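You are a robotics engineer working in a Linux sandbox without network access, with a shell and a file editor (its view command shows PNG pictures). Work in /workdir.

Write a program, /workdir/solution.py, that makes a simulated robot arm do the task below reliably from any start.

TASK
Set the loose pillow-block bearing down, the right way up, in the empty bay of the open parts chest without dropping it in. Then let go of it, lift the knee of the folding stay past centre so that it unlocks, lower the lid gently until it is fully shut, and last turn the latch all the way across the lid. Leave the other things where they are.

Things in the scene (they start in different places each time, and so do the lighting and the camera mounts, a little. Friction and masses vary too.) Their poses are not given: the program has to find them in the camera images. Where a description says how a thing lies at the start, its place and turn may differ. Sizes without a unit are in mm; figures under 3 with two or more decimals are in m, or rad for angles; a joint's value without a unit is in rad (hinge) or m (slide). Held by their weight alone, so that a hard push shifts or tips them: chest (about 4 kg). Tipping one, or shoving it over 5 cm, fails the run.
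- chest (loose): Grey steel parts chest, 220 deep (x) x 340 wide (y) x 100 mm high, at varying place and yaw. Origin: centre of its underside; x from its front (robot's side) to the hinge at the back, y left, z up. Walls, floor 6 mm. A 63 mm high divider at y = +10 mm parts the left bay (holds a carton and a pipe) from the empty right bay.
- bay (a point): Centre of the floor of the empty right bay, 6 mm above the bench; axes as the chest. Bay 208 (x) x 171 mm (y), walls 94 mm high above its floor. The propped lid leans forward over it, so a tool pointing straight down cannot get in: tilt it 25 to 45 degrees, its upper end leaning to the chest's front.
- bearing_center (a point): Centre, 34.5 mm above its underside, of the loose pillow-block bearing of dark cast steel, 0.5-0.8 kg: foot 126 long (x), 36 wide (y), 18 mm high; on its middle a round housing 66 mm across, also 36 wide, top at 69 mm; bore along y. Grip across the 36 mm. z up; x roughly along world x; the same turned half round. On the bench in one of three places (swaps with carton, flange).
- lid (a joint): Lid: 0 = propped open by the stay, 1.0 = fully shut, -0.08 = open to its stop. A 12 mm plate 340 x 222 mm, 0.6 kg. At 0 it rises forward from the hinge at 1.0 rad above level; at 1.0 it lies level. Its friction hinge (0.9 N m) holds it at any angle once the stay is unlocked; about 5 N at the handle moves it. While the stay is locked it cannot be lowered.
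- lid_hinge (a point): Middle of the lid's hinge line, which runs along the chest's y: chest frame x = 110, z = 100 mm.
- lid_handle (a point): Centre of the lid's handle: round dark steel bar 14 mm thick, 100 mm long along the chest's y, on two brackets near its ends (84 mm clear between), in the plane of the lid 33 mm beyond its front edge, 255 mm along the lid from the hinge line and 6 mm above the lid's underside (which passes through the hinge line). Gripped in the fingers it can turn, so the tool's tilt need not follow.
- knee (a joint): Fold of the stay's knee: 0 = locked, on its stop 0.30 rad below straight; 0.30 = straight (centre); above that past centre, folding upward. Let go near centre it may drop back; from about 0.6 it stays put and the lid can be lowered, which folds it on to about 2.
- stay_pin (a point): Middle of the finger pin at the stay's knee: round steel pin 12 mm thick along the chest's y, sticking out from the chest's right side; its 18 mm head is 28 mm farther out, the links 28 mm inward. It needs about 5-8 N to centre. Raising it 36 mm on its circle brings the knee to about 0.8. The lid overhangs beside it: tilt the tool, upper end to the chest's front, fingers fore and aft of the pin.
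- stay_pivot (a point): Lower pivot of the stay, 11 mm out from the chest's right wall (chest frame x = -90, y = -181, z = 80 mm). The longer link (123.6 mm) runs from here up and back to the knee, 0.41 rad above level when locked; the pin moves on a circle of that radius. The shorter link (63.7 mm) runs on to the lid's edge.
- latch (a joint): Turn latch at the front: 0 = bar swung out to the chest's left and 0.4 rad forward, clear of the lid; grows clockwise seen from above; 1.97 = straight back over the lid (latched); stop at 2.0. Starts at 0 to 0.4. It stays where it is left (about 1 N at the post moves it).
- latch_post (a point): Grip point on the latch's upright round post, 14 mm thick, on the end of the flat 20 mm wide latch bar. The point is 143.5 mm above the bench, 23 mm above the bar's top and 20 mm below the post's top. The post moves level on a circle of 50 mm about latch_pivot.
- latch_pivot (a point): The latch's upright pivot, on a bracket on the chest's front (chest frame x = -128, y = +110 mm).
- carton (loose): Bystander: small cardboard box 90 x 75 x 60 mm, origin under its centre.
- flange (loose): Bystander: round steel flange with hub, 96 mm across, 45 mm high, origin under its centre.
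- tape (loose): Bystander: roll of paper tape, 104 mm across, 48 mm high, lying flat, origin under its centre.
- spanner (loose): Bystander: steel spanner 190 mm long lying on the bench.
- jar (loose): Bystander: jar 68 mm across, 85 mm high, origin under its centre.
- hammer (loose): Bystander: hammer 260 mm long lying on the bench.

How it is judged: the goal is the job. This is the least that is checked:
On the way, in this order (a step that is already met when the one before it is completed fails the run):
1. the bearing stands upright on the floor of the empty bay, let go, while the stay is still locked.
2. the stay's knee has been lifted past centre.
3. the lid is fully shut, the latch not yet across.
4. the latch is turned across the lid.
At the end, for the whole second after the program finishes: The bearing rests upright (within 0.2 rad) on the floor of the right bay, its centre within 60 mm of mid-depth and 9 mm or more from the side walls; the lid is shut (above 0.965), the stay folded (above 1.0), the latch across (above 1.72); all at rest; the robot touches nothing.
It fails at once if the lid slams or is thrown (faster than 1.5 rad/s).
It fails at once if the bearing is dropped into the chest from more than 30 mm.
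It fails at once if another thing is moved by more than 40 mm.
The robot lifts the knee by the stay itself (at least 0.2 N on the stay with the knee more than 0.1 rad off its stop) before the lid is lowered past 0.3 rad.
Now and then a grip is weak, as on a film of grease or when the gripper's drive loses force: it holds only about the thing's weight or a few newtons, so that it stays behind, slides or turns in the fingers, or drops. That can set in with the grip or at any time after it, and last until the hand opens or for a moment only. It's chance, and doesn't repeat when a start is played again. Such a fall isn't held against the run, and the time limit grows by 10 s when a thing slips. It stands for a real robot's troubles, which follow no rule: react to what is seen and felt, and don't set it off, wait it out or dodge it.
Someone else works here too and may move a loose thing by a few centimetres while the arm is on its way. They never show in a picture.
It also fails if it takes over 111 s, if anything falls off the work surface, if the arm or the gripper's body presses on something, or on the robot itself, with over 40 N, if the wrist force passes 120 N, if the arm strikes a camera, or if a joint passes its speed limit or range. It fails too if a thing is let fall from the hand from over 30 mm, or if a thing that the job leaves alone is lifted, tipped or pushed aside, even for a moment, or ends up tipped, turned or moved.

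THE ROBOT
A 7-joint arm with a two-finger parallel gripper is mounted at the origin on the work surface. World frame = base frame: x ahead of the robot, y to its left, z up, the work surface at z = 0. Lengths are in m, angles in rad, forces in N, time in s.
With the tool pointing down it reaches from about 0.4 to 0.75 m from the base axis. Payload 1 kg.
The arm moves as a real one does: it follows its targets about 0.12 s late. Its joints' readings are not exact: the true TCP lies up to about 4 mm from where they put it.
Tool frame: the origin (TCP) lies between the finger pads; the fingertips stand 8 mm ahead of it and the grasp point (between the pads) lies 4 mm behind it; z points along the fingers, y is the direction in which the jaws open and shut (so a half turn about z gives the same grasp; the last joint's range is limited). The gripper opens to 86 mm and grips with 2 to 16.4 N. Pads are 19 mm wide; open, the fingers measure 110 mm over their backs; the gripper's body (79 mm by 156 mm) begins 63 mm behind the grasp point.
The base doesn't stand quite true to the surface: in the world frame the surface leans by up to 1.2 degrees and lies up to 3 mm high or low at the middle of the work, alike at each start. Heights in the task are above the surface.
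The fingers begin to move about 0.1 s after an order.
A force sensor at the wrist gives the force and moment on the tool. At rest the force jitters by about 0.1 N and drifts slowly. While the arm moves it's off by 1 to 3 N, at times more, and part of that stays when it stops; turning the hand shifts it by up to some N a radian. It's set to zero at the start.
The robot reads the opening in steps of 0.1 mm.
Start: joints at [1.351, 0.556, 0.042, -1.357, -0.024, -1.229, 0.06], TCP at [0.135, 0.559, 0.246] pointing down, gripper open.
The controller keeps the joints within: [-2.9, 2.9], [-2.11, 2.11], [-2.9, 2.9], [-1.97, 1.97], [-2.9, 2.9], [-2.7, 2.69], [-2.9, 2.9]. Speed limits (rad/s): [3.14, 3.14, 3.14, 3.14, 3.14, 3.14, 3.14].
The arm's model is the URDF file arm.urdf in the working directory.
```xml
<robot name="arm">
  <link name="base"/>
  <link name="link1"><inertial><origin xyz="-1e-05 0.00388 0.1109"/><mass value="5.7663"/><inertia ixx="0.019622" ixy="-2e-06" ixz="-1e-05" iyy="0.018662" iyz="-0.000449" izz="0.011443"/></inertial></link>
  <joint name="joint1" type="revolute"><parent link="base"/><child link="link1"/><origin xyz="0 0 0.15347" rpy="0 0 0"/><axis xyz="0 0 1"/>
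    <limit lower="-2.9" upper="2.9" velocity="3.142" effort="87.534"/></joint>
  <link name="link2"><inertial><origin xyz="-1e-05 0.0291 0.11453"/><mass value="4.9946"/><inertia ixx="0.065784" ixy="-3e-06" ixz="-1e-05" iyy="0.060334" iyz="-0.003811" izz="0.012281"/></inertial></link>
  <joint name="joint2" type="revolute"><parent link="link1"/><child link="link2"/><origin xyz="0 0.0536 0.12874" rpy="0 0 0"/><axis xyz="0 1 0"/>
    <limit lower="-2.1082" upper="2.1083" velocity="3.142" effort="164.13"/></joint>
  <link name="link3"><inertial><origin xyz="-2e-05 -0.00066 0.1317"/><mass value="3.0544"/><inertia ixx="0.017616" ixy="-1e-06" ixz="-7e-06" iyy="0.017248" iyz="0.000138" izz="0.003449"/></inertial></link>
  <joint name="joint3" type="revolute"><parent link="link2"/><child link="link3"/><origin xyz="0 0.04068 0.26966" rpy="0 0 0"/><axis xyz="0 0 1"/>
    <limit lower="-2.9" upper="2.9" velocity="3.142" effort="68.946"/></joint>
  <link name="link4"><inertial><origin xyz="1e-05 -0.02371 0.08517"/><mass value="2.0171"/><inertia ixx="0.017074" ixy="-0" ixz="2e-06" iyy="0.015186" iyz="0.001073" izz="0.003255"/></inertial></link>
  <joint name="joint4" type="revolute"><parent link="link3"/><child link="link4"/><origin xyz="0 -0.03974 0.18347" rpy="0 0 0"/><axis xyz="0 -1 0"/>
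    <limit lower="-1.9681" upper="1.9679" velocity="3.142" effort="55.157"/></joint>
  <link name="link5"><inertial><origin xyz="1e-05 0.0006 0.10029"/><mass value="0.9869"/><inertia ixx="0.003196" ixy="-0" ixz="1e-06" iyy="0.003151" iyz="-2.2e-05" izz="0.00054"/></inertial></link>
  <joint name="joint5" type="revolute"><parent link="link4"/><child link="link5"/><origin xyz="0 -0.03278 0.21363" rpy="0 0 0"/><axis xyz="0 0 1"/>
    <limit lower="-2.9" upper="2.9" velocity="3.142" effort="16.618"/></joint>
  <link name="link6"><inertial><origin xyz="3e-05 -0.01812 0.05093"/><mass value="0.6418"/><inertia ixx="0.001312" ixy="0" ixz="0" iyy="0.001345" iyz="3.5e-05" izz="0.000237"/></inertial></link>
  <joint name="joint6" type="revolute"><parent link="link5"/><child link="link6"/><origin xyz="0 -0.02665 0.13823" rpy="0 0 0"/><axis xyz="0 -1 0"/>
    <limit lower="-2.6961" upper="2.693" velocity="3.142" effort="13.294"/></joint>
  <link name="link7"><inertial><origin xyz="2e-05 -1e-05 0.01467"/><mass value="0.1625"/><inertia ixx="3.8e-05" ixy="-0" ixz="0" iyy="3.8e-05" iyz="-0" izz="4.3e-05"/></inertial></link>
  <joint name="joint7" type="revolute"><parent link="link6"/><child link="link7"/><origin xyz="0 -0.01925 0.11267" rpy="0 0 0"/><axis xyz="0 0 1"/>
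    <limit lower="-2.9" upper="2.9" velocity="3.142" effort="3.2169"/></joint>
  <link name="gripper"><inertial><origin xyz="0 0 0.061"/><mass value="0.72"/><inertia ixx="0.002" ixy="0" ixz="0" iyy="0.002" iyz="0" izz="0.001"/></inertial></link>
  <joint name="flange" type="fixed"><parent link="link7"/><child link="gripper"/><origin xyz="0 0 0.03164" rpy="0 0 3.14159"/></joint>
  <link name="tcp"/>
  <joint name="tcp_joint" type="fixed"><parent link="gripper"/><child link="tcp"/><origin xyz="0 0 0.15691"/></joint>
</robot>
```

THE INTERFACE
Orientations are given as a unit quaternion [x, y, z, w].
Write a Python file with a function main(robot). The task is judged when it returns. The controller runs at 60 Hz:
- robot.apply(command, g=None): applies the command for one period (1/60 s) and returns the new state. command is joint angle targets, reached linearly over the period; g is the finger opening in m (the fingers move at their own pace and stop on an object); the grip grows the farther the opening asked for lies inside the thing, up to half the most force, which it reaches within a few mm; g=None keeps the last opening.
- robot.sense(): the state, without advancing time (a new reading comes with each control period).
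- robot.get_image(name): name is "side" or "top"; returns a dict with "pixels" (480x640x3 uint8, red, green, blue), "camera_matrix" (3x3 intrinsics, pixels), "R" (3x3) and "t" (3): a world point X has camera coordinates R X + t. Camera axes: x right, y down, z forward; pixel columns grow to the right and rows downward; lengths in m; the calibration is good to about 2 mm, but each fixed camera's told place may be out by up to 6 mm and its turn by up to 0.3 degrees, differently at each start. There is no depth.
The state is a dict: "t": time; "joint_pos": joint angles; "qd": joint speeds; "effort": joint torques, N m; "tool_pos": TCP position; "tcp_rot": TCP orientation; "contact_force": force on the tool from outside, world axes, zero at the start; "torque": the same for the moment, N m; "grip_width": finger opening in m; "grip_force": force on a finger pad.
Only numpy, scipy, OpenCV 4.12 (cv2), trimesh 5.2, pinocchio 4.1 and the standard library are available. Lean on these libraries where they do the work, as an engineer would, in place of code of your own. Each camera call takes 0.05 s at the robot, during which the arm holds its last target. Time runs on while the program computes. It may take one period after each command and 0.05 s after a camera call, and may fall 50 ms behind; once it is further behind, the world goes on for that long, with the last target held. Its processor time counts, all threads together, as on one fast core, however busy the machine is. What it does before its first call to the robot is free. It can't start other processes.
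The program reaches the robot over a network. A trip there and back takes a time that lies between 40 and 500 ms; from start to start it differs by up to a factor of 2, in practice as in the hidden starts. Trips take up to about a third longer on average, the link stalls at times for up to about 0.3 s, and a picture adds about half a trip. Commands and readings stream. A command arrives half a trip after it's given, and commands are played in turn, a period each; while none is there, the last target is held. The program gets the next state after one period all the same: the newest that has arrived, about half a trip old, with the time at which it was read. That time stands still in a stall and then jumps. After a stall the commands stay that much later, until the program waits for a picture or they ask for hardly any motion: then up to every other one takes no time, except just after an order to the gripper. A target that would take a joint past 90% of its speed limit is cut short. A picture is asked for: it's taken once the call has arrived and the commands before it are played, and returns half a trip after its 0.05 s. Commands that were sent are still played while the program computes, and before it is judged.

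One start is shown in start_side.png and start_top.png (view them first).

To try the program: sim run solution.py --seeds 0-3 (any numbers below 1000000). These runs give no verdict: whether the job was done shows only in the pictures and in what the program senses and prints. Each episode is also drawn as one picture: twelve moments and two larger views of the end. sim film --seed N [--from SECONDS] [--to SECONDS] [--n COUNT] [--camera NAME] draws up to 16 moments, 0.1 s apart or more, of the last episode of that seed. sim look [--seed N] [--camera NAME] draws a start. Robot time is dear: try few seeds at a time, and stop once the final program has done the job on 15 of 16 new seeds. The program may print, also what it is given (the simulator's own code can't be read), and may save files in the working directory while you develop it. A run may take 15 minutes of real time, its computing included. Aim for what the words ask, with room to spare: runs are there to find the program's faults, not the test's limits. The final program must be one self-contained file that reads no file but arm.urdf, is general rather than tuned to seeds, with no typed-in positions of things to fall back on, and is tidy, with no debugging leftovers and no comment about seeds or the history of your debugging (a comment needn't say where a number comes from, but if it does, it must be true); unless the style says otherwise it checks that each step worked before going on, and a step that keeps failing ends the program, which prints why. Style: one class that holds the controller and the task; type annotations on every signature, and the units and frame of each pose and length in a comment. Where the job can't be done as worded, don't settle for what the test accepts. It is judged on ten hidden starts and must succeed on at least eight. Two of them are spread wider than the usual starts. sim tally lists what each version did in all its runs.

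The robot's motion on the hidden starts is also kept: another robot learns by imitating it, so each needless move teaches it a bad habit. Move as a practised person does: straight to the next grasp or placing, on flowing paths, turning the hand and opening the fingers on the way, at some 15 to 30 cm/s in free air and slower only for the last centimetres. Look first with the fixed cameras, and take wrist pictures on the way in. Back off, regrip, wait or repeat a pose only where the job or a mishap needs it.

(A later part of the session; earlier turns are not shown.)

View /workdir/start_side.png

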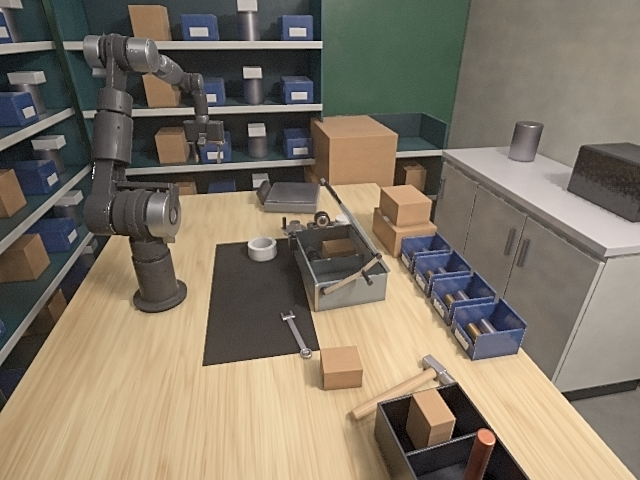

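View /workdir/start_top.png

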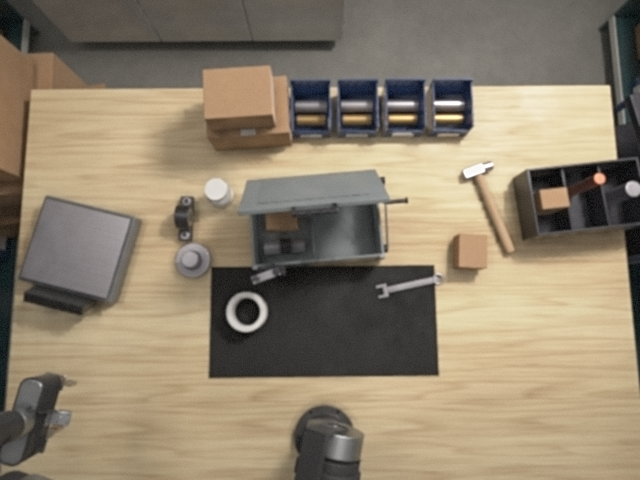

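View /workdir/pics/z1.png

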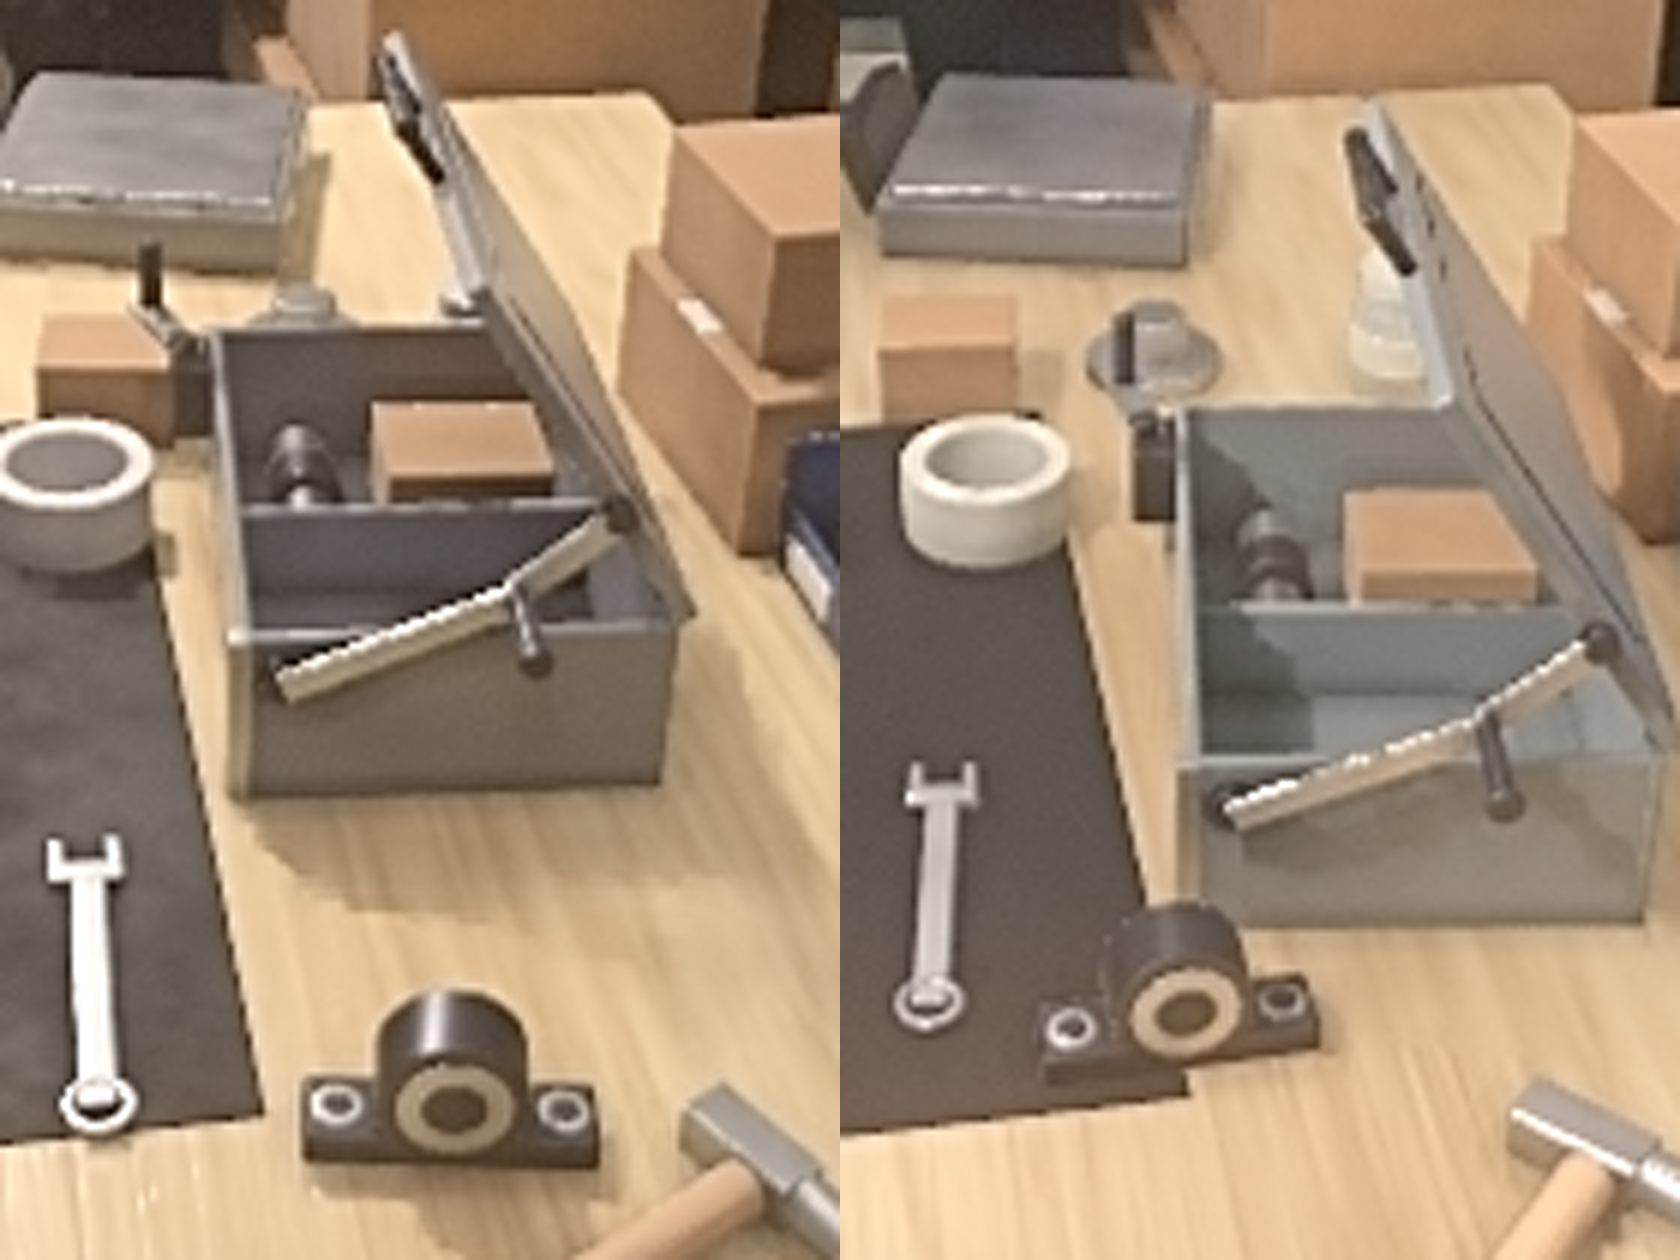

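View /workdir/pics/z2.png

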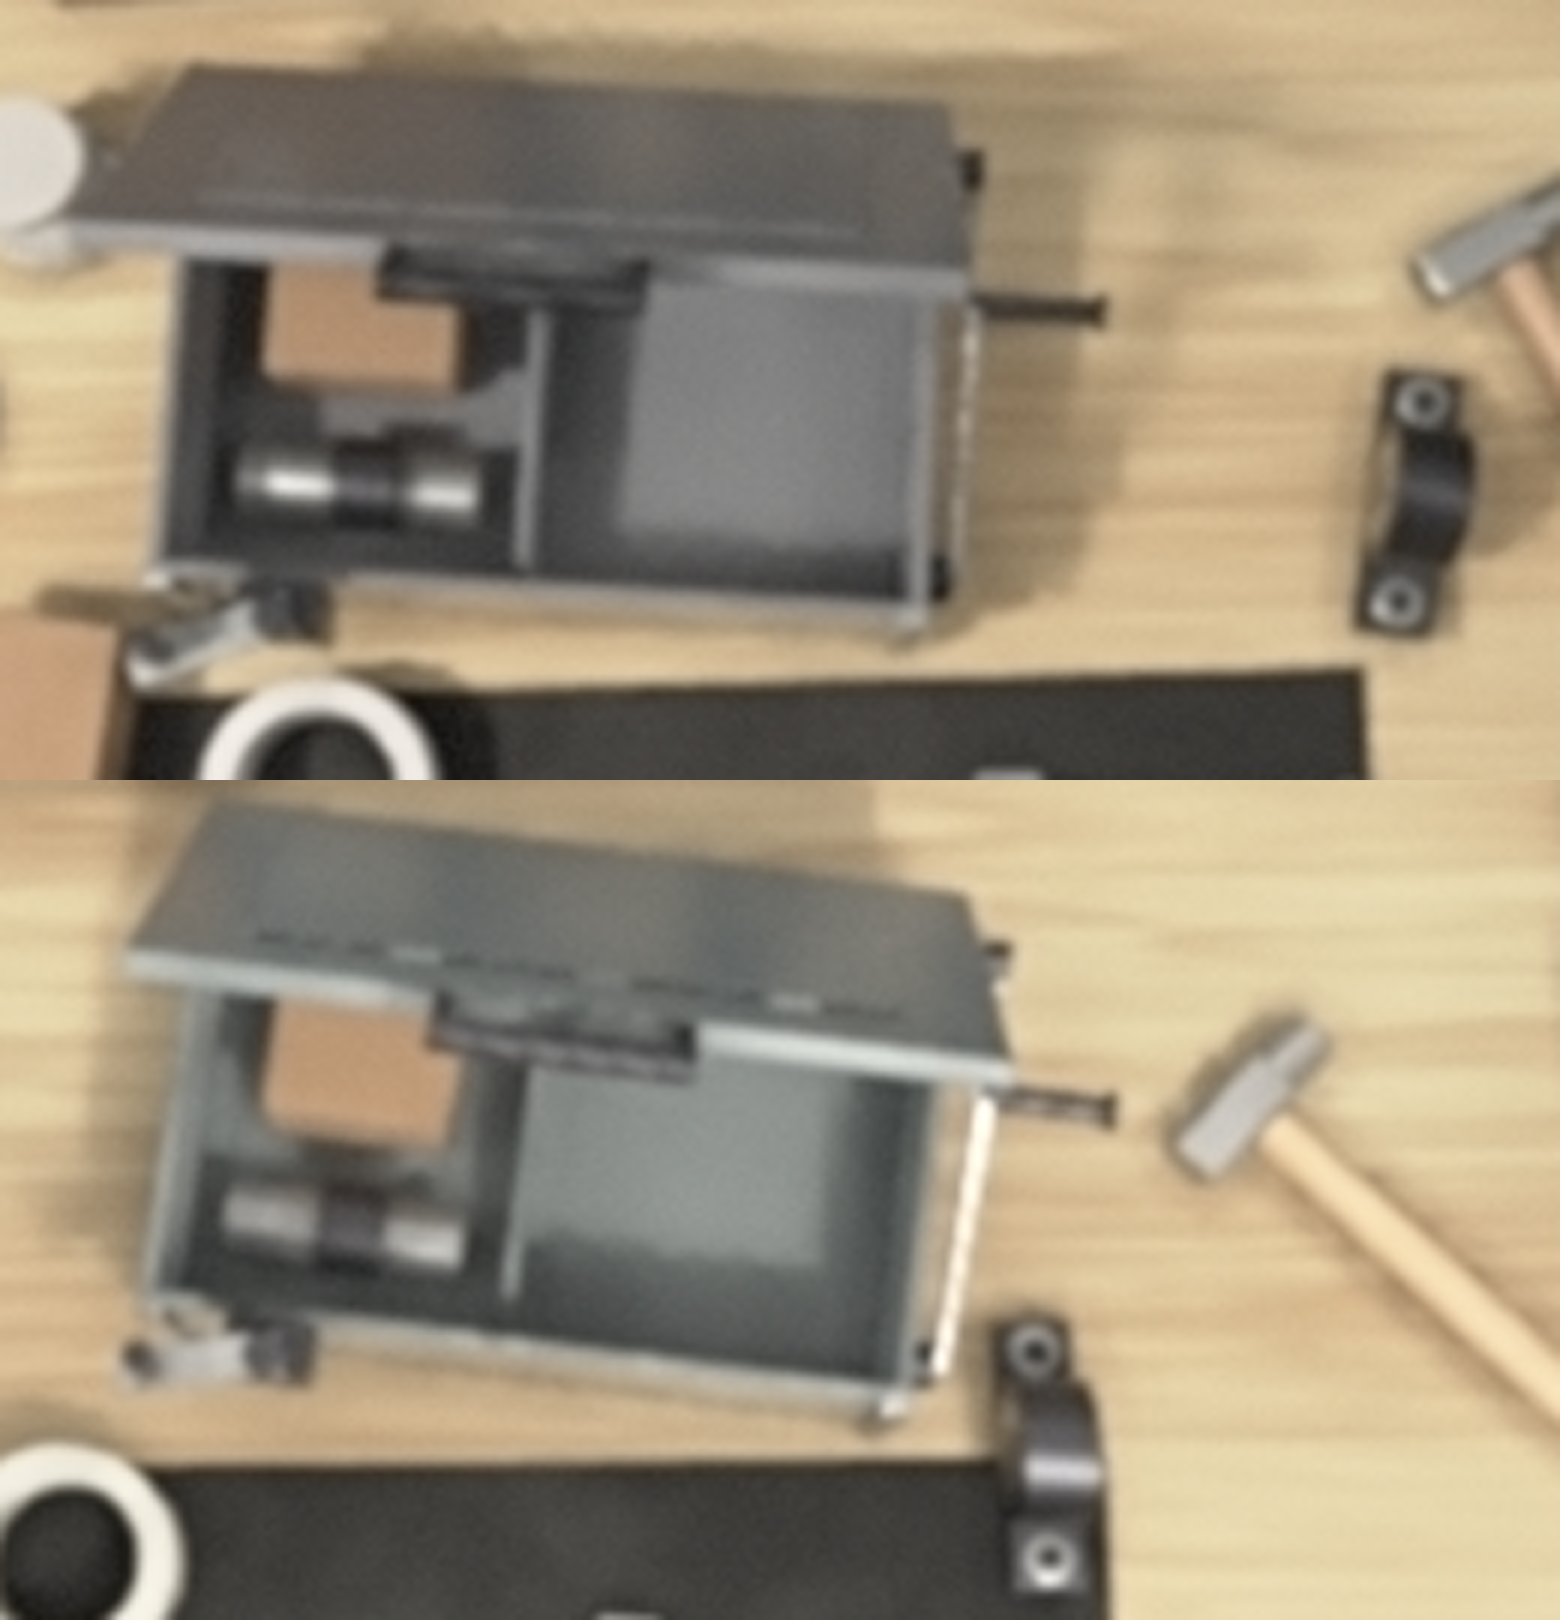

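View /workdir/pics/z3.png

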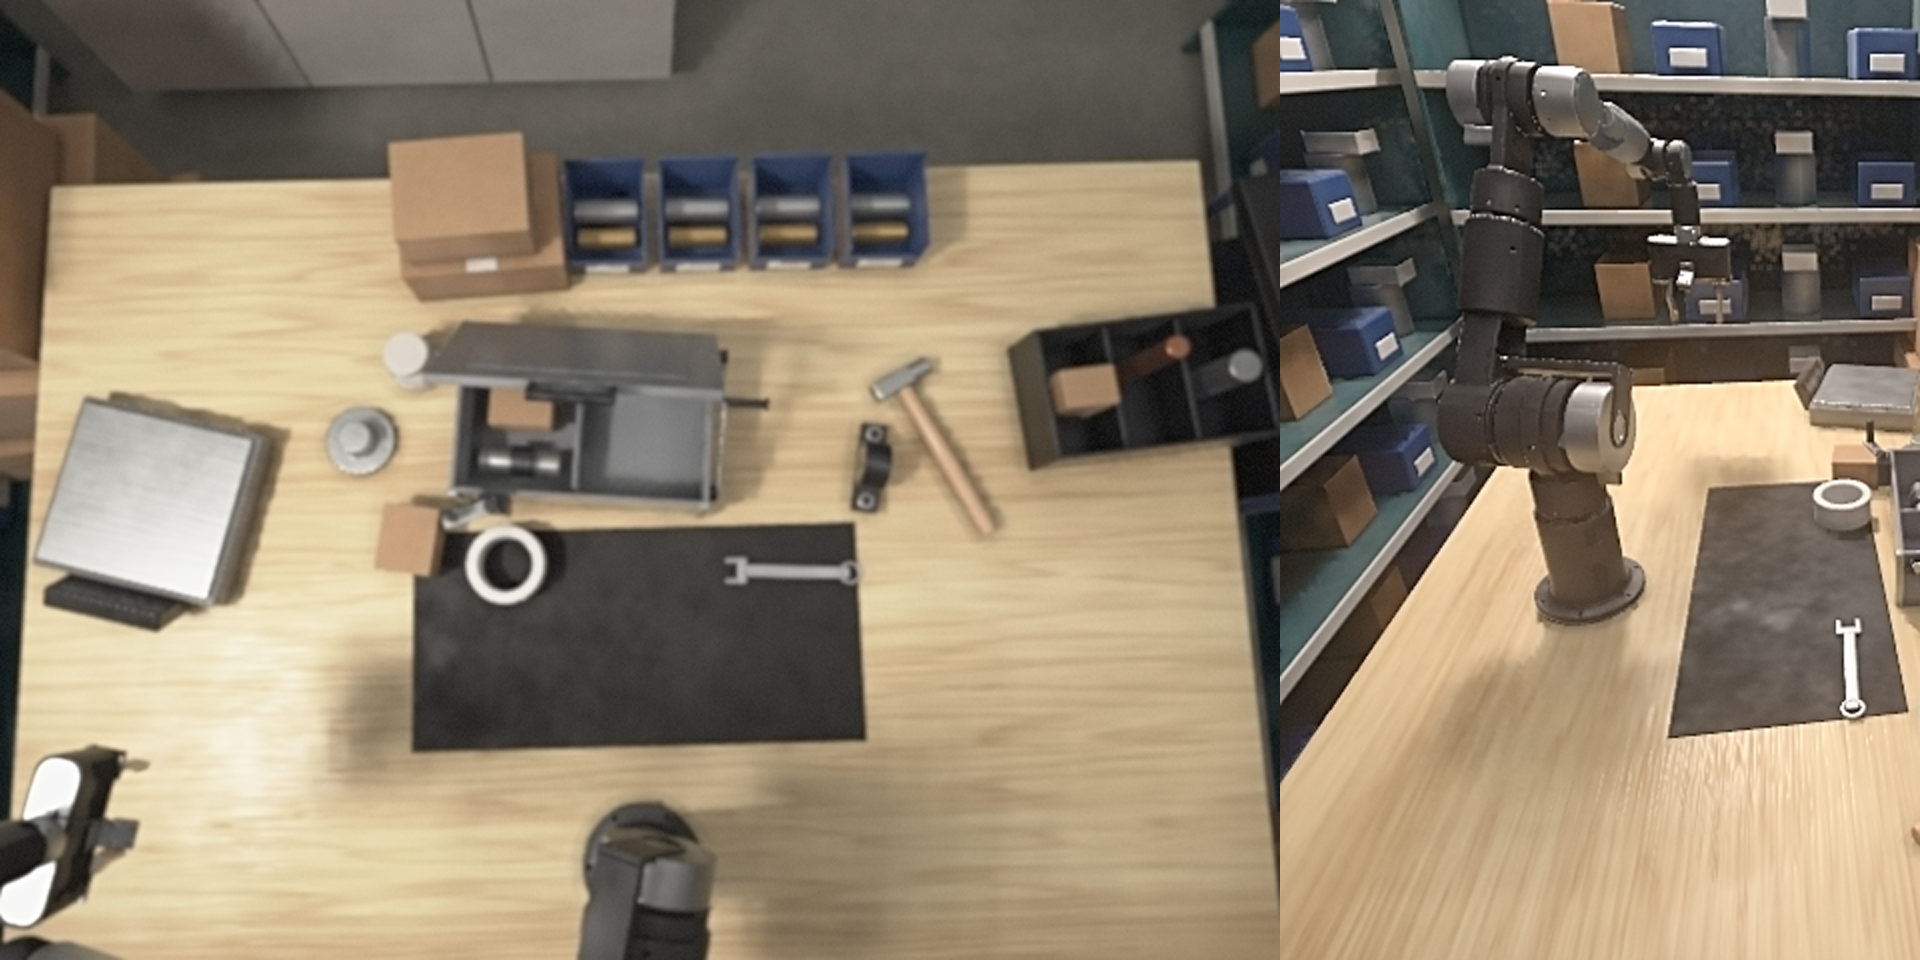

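```bash
cd /workdir; cat > dev/v0.py <<'E'
import pickle,cv2,numpy as np,time,itertools
from scipy.spatial.transform import Rotation as Ro
from scipy.optimize import least_squares
from scipy.ndimage import map_coordinates
np.set_printoptions(precision=4,suppress=True,linewidth=170)
def T(p=(0,0,0),r=(0,0,0)):
    M=np.eye(4);M[:3,:3]=Ro.from_rotvec(r).as_matrix();M[:3,3]=p;return M
def ap(M,P): return P@M[:3,:3].T+M[:3,3]
def model(lid=0.):
    L=T((.11,0,.1),(0,1-lid,0)) # -x along lid
    I=np.eye(4)
    B=[(I,(-.11,-.17,0),(-.104,.17,.1)),(I,(.104,-.17,0),(.11,.17,.1)),(I,(-.11,-.17,0),(.11,-.164,.1)),(I,(-.11,.164,0),(.11,.17,.1)),(I,(-.11,-.17,0),(.11,.17,.006)),(L,(-.222,-.17,0),(0,.17,.012))]
    E=[]
    def box(M,lo,hi):
        C=np.array(list(itertools.product(*zip(lo,hi))))
        for i in range(8):
            for b in (1,2,4):
                if not i&b and np.linalg.norm(C[i]-C[i|b])>.03: E.append(ap(M,C[[i,i|b]]))
    box(I,(-.11,-.17,0),(.11,.17,.1)); box(*B[-1])
    return B,E,L
def samples(E,step=.008):
    P=[];D=[];ID=[]
    for k,(a,b) in enumerate(E):
        l=np.linalg.norm(b-a);n=int(l/step)
        s=np.linspace(.01,l-.01,n)[:,None]; P.append(a+s*(b-a)/l);D.append(np.tile((b-a)/l,(n,1)));ID+= [k]*n
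    return np.vstack(P),np.vstack(D),np.array(ID)
def visible(P,eye,B):
    ok=np.ones(len(P),bool)
    for M,lo,hi in B:
        Mi=np.linalg.inv(M);p=ap(Mi,P);d=ap(Mi,eye)-p
        a=(np.array(lo)+2e-4-p)/d;b=(np.array(hi)-2e-4-p)/d
        ok&=~(np.maximum(np.minimum(a,b).max(1),0)<np.maximum(a,b).min(1))
    return ok
def view(c):
    E=np.eye(4);E[:3,:3]=c['R'];E[:3,3]=c['t']
    lab=cv2.cvtColor(c['pixels'].astype(np.float32)/255,cv2.COLOR_RGB2Lab)*np.float32([1,2,2])
    lab=cv2.GaussianBlur(lab,(0,0),.7)
    return dict(K=c['camera_matrix'],E=E,lab=lab,px=c['pixels'])
def proj(K,E,P):
    X=ap(E,P)@K.T;return X[...,:2]/X[...,2:]
def samp(im,uv): return cv2.remap(im,uv.astype(np.float32),None,cv2.INTER_LINEAR,borderMode=cv2.BORDER_REPLICATE)
def coarse(v):
    B,E,L=model();P,D,_=samples(E,.03)
    eye=np.linalg.inv(v['E'])[:3,3]
    ok=visible(P,eye-(.6,0,0),B);P=P[ok];D=D[ok]
    gx=cv2.Sobel(v['lab'],-1,1,0)/8;gy=cv2.Sobel(v['lab'],-1,0,1)/8
    maps=[]
    for a in np.arange(12)*np.pi/12:
        g=np.linalg.norm(gx*np.cos(a)+gy*np.sin(a),axis=2)-np.linalg.norm(-gx*np.sin(a)+gy*np.cos(a),axis=2)
        maps.append(cv2.GaussianBlur(np.clip(g,0,6).astype(np.float32),(0,0),2))
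    maps=np.array(maps)
    G=np.stack(np.meshgrid(np.arange(.42,.8,.01),np.arange(-.25,.25,.01),[0]),-1).reshape(-1,3)
    best=(0,)
    for yaw in np.arange(-.6,.61,.05):
        M=T(r=(0,0,yaw));p=ap(M,P);d=ap(M,D)
        t=proj(v['K'],v['E'],p+d*.01+(.6,0,0))-proj(v['K'],v['E'],p+(.6,0,0))
        b=np.round(np.arctan2(t[:,0],-t[:,1])/np.pi*12).astype(int)%12
        uv=np.round(proj(v['K'],v['E'],G[:,None]+p)).astype(int)
        s=maps[b,uv[...,1].clip(0,479),uv[...,0].clip(0,639)].mean(1)
        if s.max()>best[0]: best=(s.max(),*G[s.argmax(),:2],yaw)
    return best
def pose(x): return T((x[0],x[1],x[3]),(x[4],x[5],0))@T(r=(0,0,x[2]))
def fit(V,x0,free=True):
    B,E,L=model();P,D,ID=samples(E)
    x=np.r_[x0,np.zeros(3+6*len(V))]
    sig=np.r_[1,1,1,.02,.03,.03,np.tile([.003]*3+[.0026]*3,len(V))]
    cam=lambda x,i:T(x[6+6*i:9+6*i],x[9+6*i:12+6*i])@V[i]['E']
    for rng in (6,4,2.5,2,2):
        obs=[]
        for i,v in enumerate(V):
            C=cam(x,i)@pose(x);ok=visible(P,np.linalg.inv(C)[:3,3],B)
            uv=proj(v['K'],C,P[ok]);t=proj(v['K'],C,P[ok]+D[ok]*.001)-uv;n=t[:,::-1]*(-1,1)/np.linalg.norm(t,axis=1)[:,None]
            s=np.arange(-rng,rng+.01,.25)
            q=uv[:,None]+s[:,None]*n[:,None]
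            g=np.linalg.norm(samp(v['lab'],q+.7*n[:,None])-samp(v['lab'],q-.7*n[:,None]),axis=2)
            k=g.argmax(1);w=np.minimum(g.max(1)/10,1)*((k>0)&(k<len(s)-1))
            obs.append((P[ok],q[np.arange(len(k)),k],n,w,ID[ok]))
        def res(x): return np.concatenate([((proj(V[i]['K'],cam(x,i)@pose(x),p)-q)*n).sum(1)*w for i,(p,q,n,w,_) in enumerate(obs)]+[3*(x-np.r_[x0,np.zeros(len(x)-3)])/sig*.5])
        x=least_squares(res,x,loss='soft_l1',f_scale=.5,x_scale=sig.clip(0,.01),max_nfev=8).x
    return x,obs,cam
if __name__=='__main__':
    X=[];R={}
    for i in range(12):
        d=pickle.load(open(f'data/s{i}.pkl','rb'));V=[view(d['top',0]),view(d['side',0])]
        t=time.time();c=coarse(V[0]);t1=time.time();x,obs,cam=fit(V,c[1:]);print(i,np.array(c),x[:6],round(t1-t,2),round(time.time()-t1,2));X.append(x)
        ims=[]
        for j,v in enumerate(V):
            p,q,n,w,ID=obs[j];uv=proj(v['K'],cam(x,j)@pose(x),p);r=((q-uv)*n).sum(1)
            for k in set(ID):
                m=(ID==k)&(w>0)
                if m.sum()>4:R.setdefault((j,k),[]).append(np.median(r[m]))
            im=cv2.resize(v['px'][:,:,::-1],None,fx=5,fy=5,interpolation=cv2.INTER_CUBIC)
            for a,b,ww in zip(uv,q,w):
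                cv2.circle(im,tuple(((a+.5)*5).astype(int)),1,(0,0,255),-1)
                if ww>0:cv2.circle(im,tuple(((b+.5)*5).astype(int)),1,(0,255,0),-1)
            c=(uv.mean(0)*5).astype(int);ims.append(im[c[1]-450:c[1]+450,c[0]-450:c[0]+450])
        cv2.imwrite(f'pics/f{i}.png',np.hstack(ims))
    print(np.mean(X,0),np.std(X,0))
    E=model()[1]
    for k in sorted(R):print(k,E[k[1]].round(3).tolist(),len(R[k]),np.mean(R[k]).round(2),np.std(R[k]).round(2))
E
OMP_NUM_THREADS=1 python dev/v0.py
```

View /workdir/pics/f2.png

```text
0 [ 2.9079  0.6    -0.02    0.    ] [ 0.6022 -0.0124 -0.0342 -0.0179 -0.0138 -0.0075] 0.85 0.18
1 [3.0019 0.58   0.     0.15  ] [ 0.598  -0.004   0.1415 -0.018  -0.0254 -0.0108] 0.74 0.14
2 [ 2.849  0.59  -0.09  -0.15 ] [ 0.5969 -0.0974 -0.1391  0.0021 -0.0364 -0.0553] 0.95 0.17
3 [ 3.1586  0.55   -0.04    0.05  ] [ 0.5504 -0.0449  0.018  -0.0039 -0.0365 -0.0119] 0.84 0.17
4 [ 3.0664  0.61   -0.03   -0.1   ] [ 0.618  -0.0299 -0.1187 -0.0244 -0.006  -0.016 ] 0.67 0.13
5 [ 2.9719  0.58    0.14   -0.05  ] [ 0.5898  0.1525 -0.0657 -0.0232 -0.0154 -0.0179] 0.9 0.19
6 [ 3.1727  0.55   -0.13   -0.05  ] [ 0.5568 -0.1224 -0.0423 -0.003  -0.0202 -0.0134] 0.85 0.18
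7 [ 2.8499  0.56   -0.04   -0.05  ] [ 0.5601 -0.048  -0.0873 -0.0009 -0.0293 -0.0144] 0.94 0.19
8 [ 3.0046  0.51    0.     -0.15  ] [ 0.5103 -0.0015 -0.1355 -0.0024 -0.0186 -0.0038] 0.84 0.16
9 [ 2.746  0.6    0.06  -0.05 ] [ 0.5988  0.0707 -0.0687 -0.0138 -0.0221  0.0206] 0.81 0.22
10 [ 2.9131  0.61   -0.05   -0.1   ] [ 0.6157 -0.0361 -0.1012 -0.0202 -0.0107 -0.0145] 0.84 0.13
11 [ 3.1656  0.59   -0.05   -0.15  ] [ 0.6057 -0.0401 -0.1338 -0.0226 -0.004  -0.0216] 0.8 0.17
[ 0.5835 -0.0178 -0.0639 -0.0123 -0.0199 -0.0139  0.0032  0.0008  0.0011 -0.0002  0.0028  0.0002 -0.0003 -0.0043  0.0011  0.0008 -0.0013  0.0009] [0.0309 0.0691 0.0769 0.0095 0.0102 0.0162 0.0029 0.0025 0.0015 0.0014 0.0041 0.0035 0.0013 0.0045 0.0018 0.0014 0.0023 0.0041]
(0, np.int64(0)) [[-0.11, -0.17, 0.0], [-0.11, -0.17, 0.1]] 6 0.2 0.73
(0, np.int64(1)) [[-0.11, -0.17, 0.0], [-0.11, 0.17, 0.0]] 11 0.5 0.77
(0, np.int64(3)) [[-0.11, -0.17, 0.1], [-0.11, 0.17, 0.1]] 12 0.13 0.69
(0, np.int64(4)) [[-0.11, -0.17, 0.1], [0.11, -0.17, 0.1]] 12 -0.15 0.45
(0, np.int64(5)) [[-0.11, 0.17, 0.0], [-0.11, 0.17, 0.1]] 10 -0.56 0.76
(0, np.int64(7)) [[-0.11, 0.17, 0.1], [0.11, 0.17, 0.1]] 12 0.24 0.71
(0, np.int64(12)) [[-0.01, -0.17, 0.287], [-0.01, 0.17, 0.287]] 12 0.08 0.52
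(0, np.int64(14)) [[0.0, -0.17, 0.293], [0.0, 0.17, 0.293]] 12 -0.22 0.22
(0, np.int64(15)) [[0.0, -0.17, 0.293], [0.12, -0.17, 0.106]] 12 0.25 0.41
(0, np.int64(17)) [[0.0, 0.17, 0.293], [0.12, 0.17, 0.106]] 12 -0.21 0.33
(0, np.int64(19)) [[0.12, -0.17, 0.106], [0.12, 0.17, 0.106]] 12 -0.33 0.4
(1, np.int64(0)) [[-0.11, -0.17, 0.0], [-0.11, -0.17, 0.1]] 9 -0.17 0.79
(1, np.int64(1)) [[-0.11, -0.17, 0.0], [-0.11, 0.17, 0.0]] 11 0.03 0.72
(1, np.int64(2)) [[-0.11, -0.17, 0.0], [0.11, -0.17, 0.0]] 12 0.05 0.21
(1, np.int64(3)) [[-0.11, -0.17, 0.1], [-0.11, 0.17, 0.1]] 12 0.28 0.41
(1, np.int64(4)) [[-0.11, -0.17, 0.1], [0.11, -0.17, 0.1]] 12 -0.21 0.44
(1, np.int64(5)) [[-0.11, 0.17, 0.0], [-0.11, 0.17, 0.1]] 9 0.3 0.84
(1, np.int64(7)) [[-0.11, 0.17, 0.1], [0.11, 0.17, 0.1]] 12 0.04 0.2
(1, np.int64(8)) [[0.11, -0.17, 0.0], [0.11, -0.17, 0.1]] 12 -0.12 0.26
(1, np.int64(10)) [[0.11, -0.17, 0.1], [0.11, 0.17, 0.1]] 1 -0.26 0.0
(1, np.int64(12)) [[-0.01, -0.17, 0.287], [-0.01, 0.17, 0.287]] 12 0.15 0.26
(1, np.int64(13)) [[-0.01, -0.17, 0.287], [0.11, -0.17, 0.1]] 12 -0.4 0.38
(1, np.int64(14)) [[0.0, -0.17, 0.293], [0.0, 0.17, 0.293]] 12 -0.2 0.31
(1, np.int64(15)) [[0.0, -0.17, 0.293], [0.12, -0.17, 0.106]] 12 -0.23 0.52
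(1, np.int64(16)) [[-0.01, 0.17, 0.287], [0.11, 0.17, 0.1]] 1 -0.52 0.0
(1, np.int64(17)) [[0.0, 0.17, 0.293], [0.12, 0.17, 0.106]] 10 -0.25 0.29
(1, np.int64(18)) [[0.11, -0.17, 0.1], [0.11, 0.17, 0.1]] 1 -0.26 0.0
(1, np.int64(19)) [[0.12, -0.17, 0.106], [0.12, 0.17, 0.106]] 10 -0.14 0.25
```

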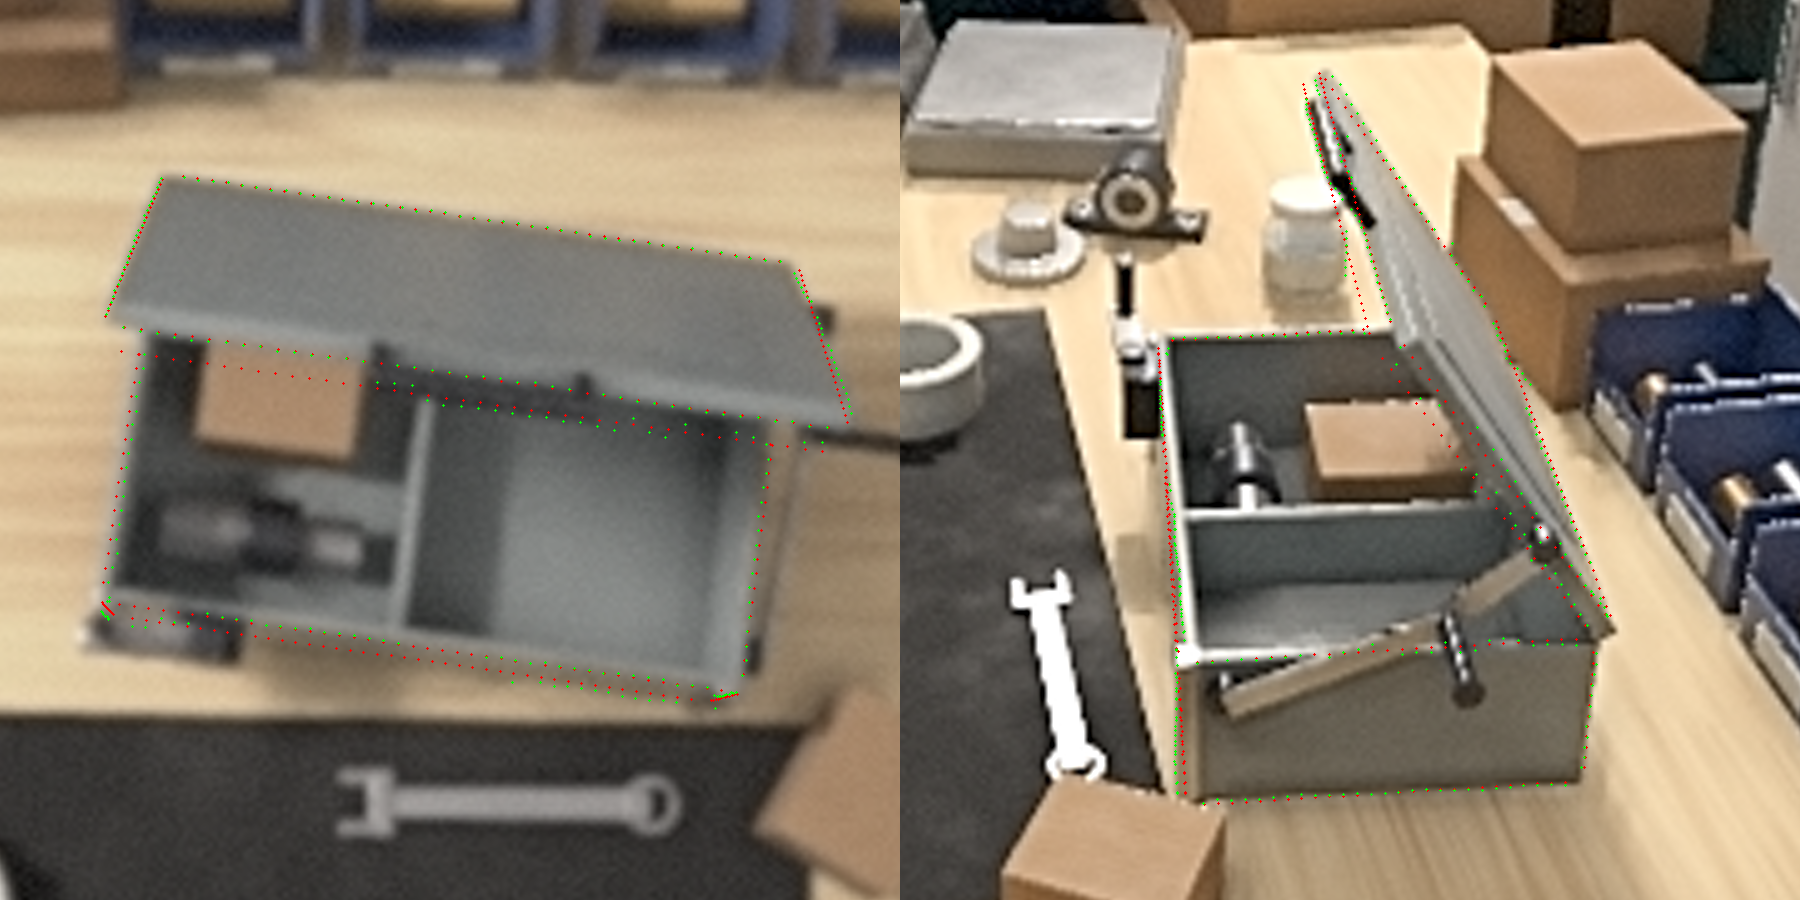

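View /workdir/pics/f10.png

View /workdir/pics/f8.png

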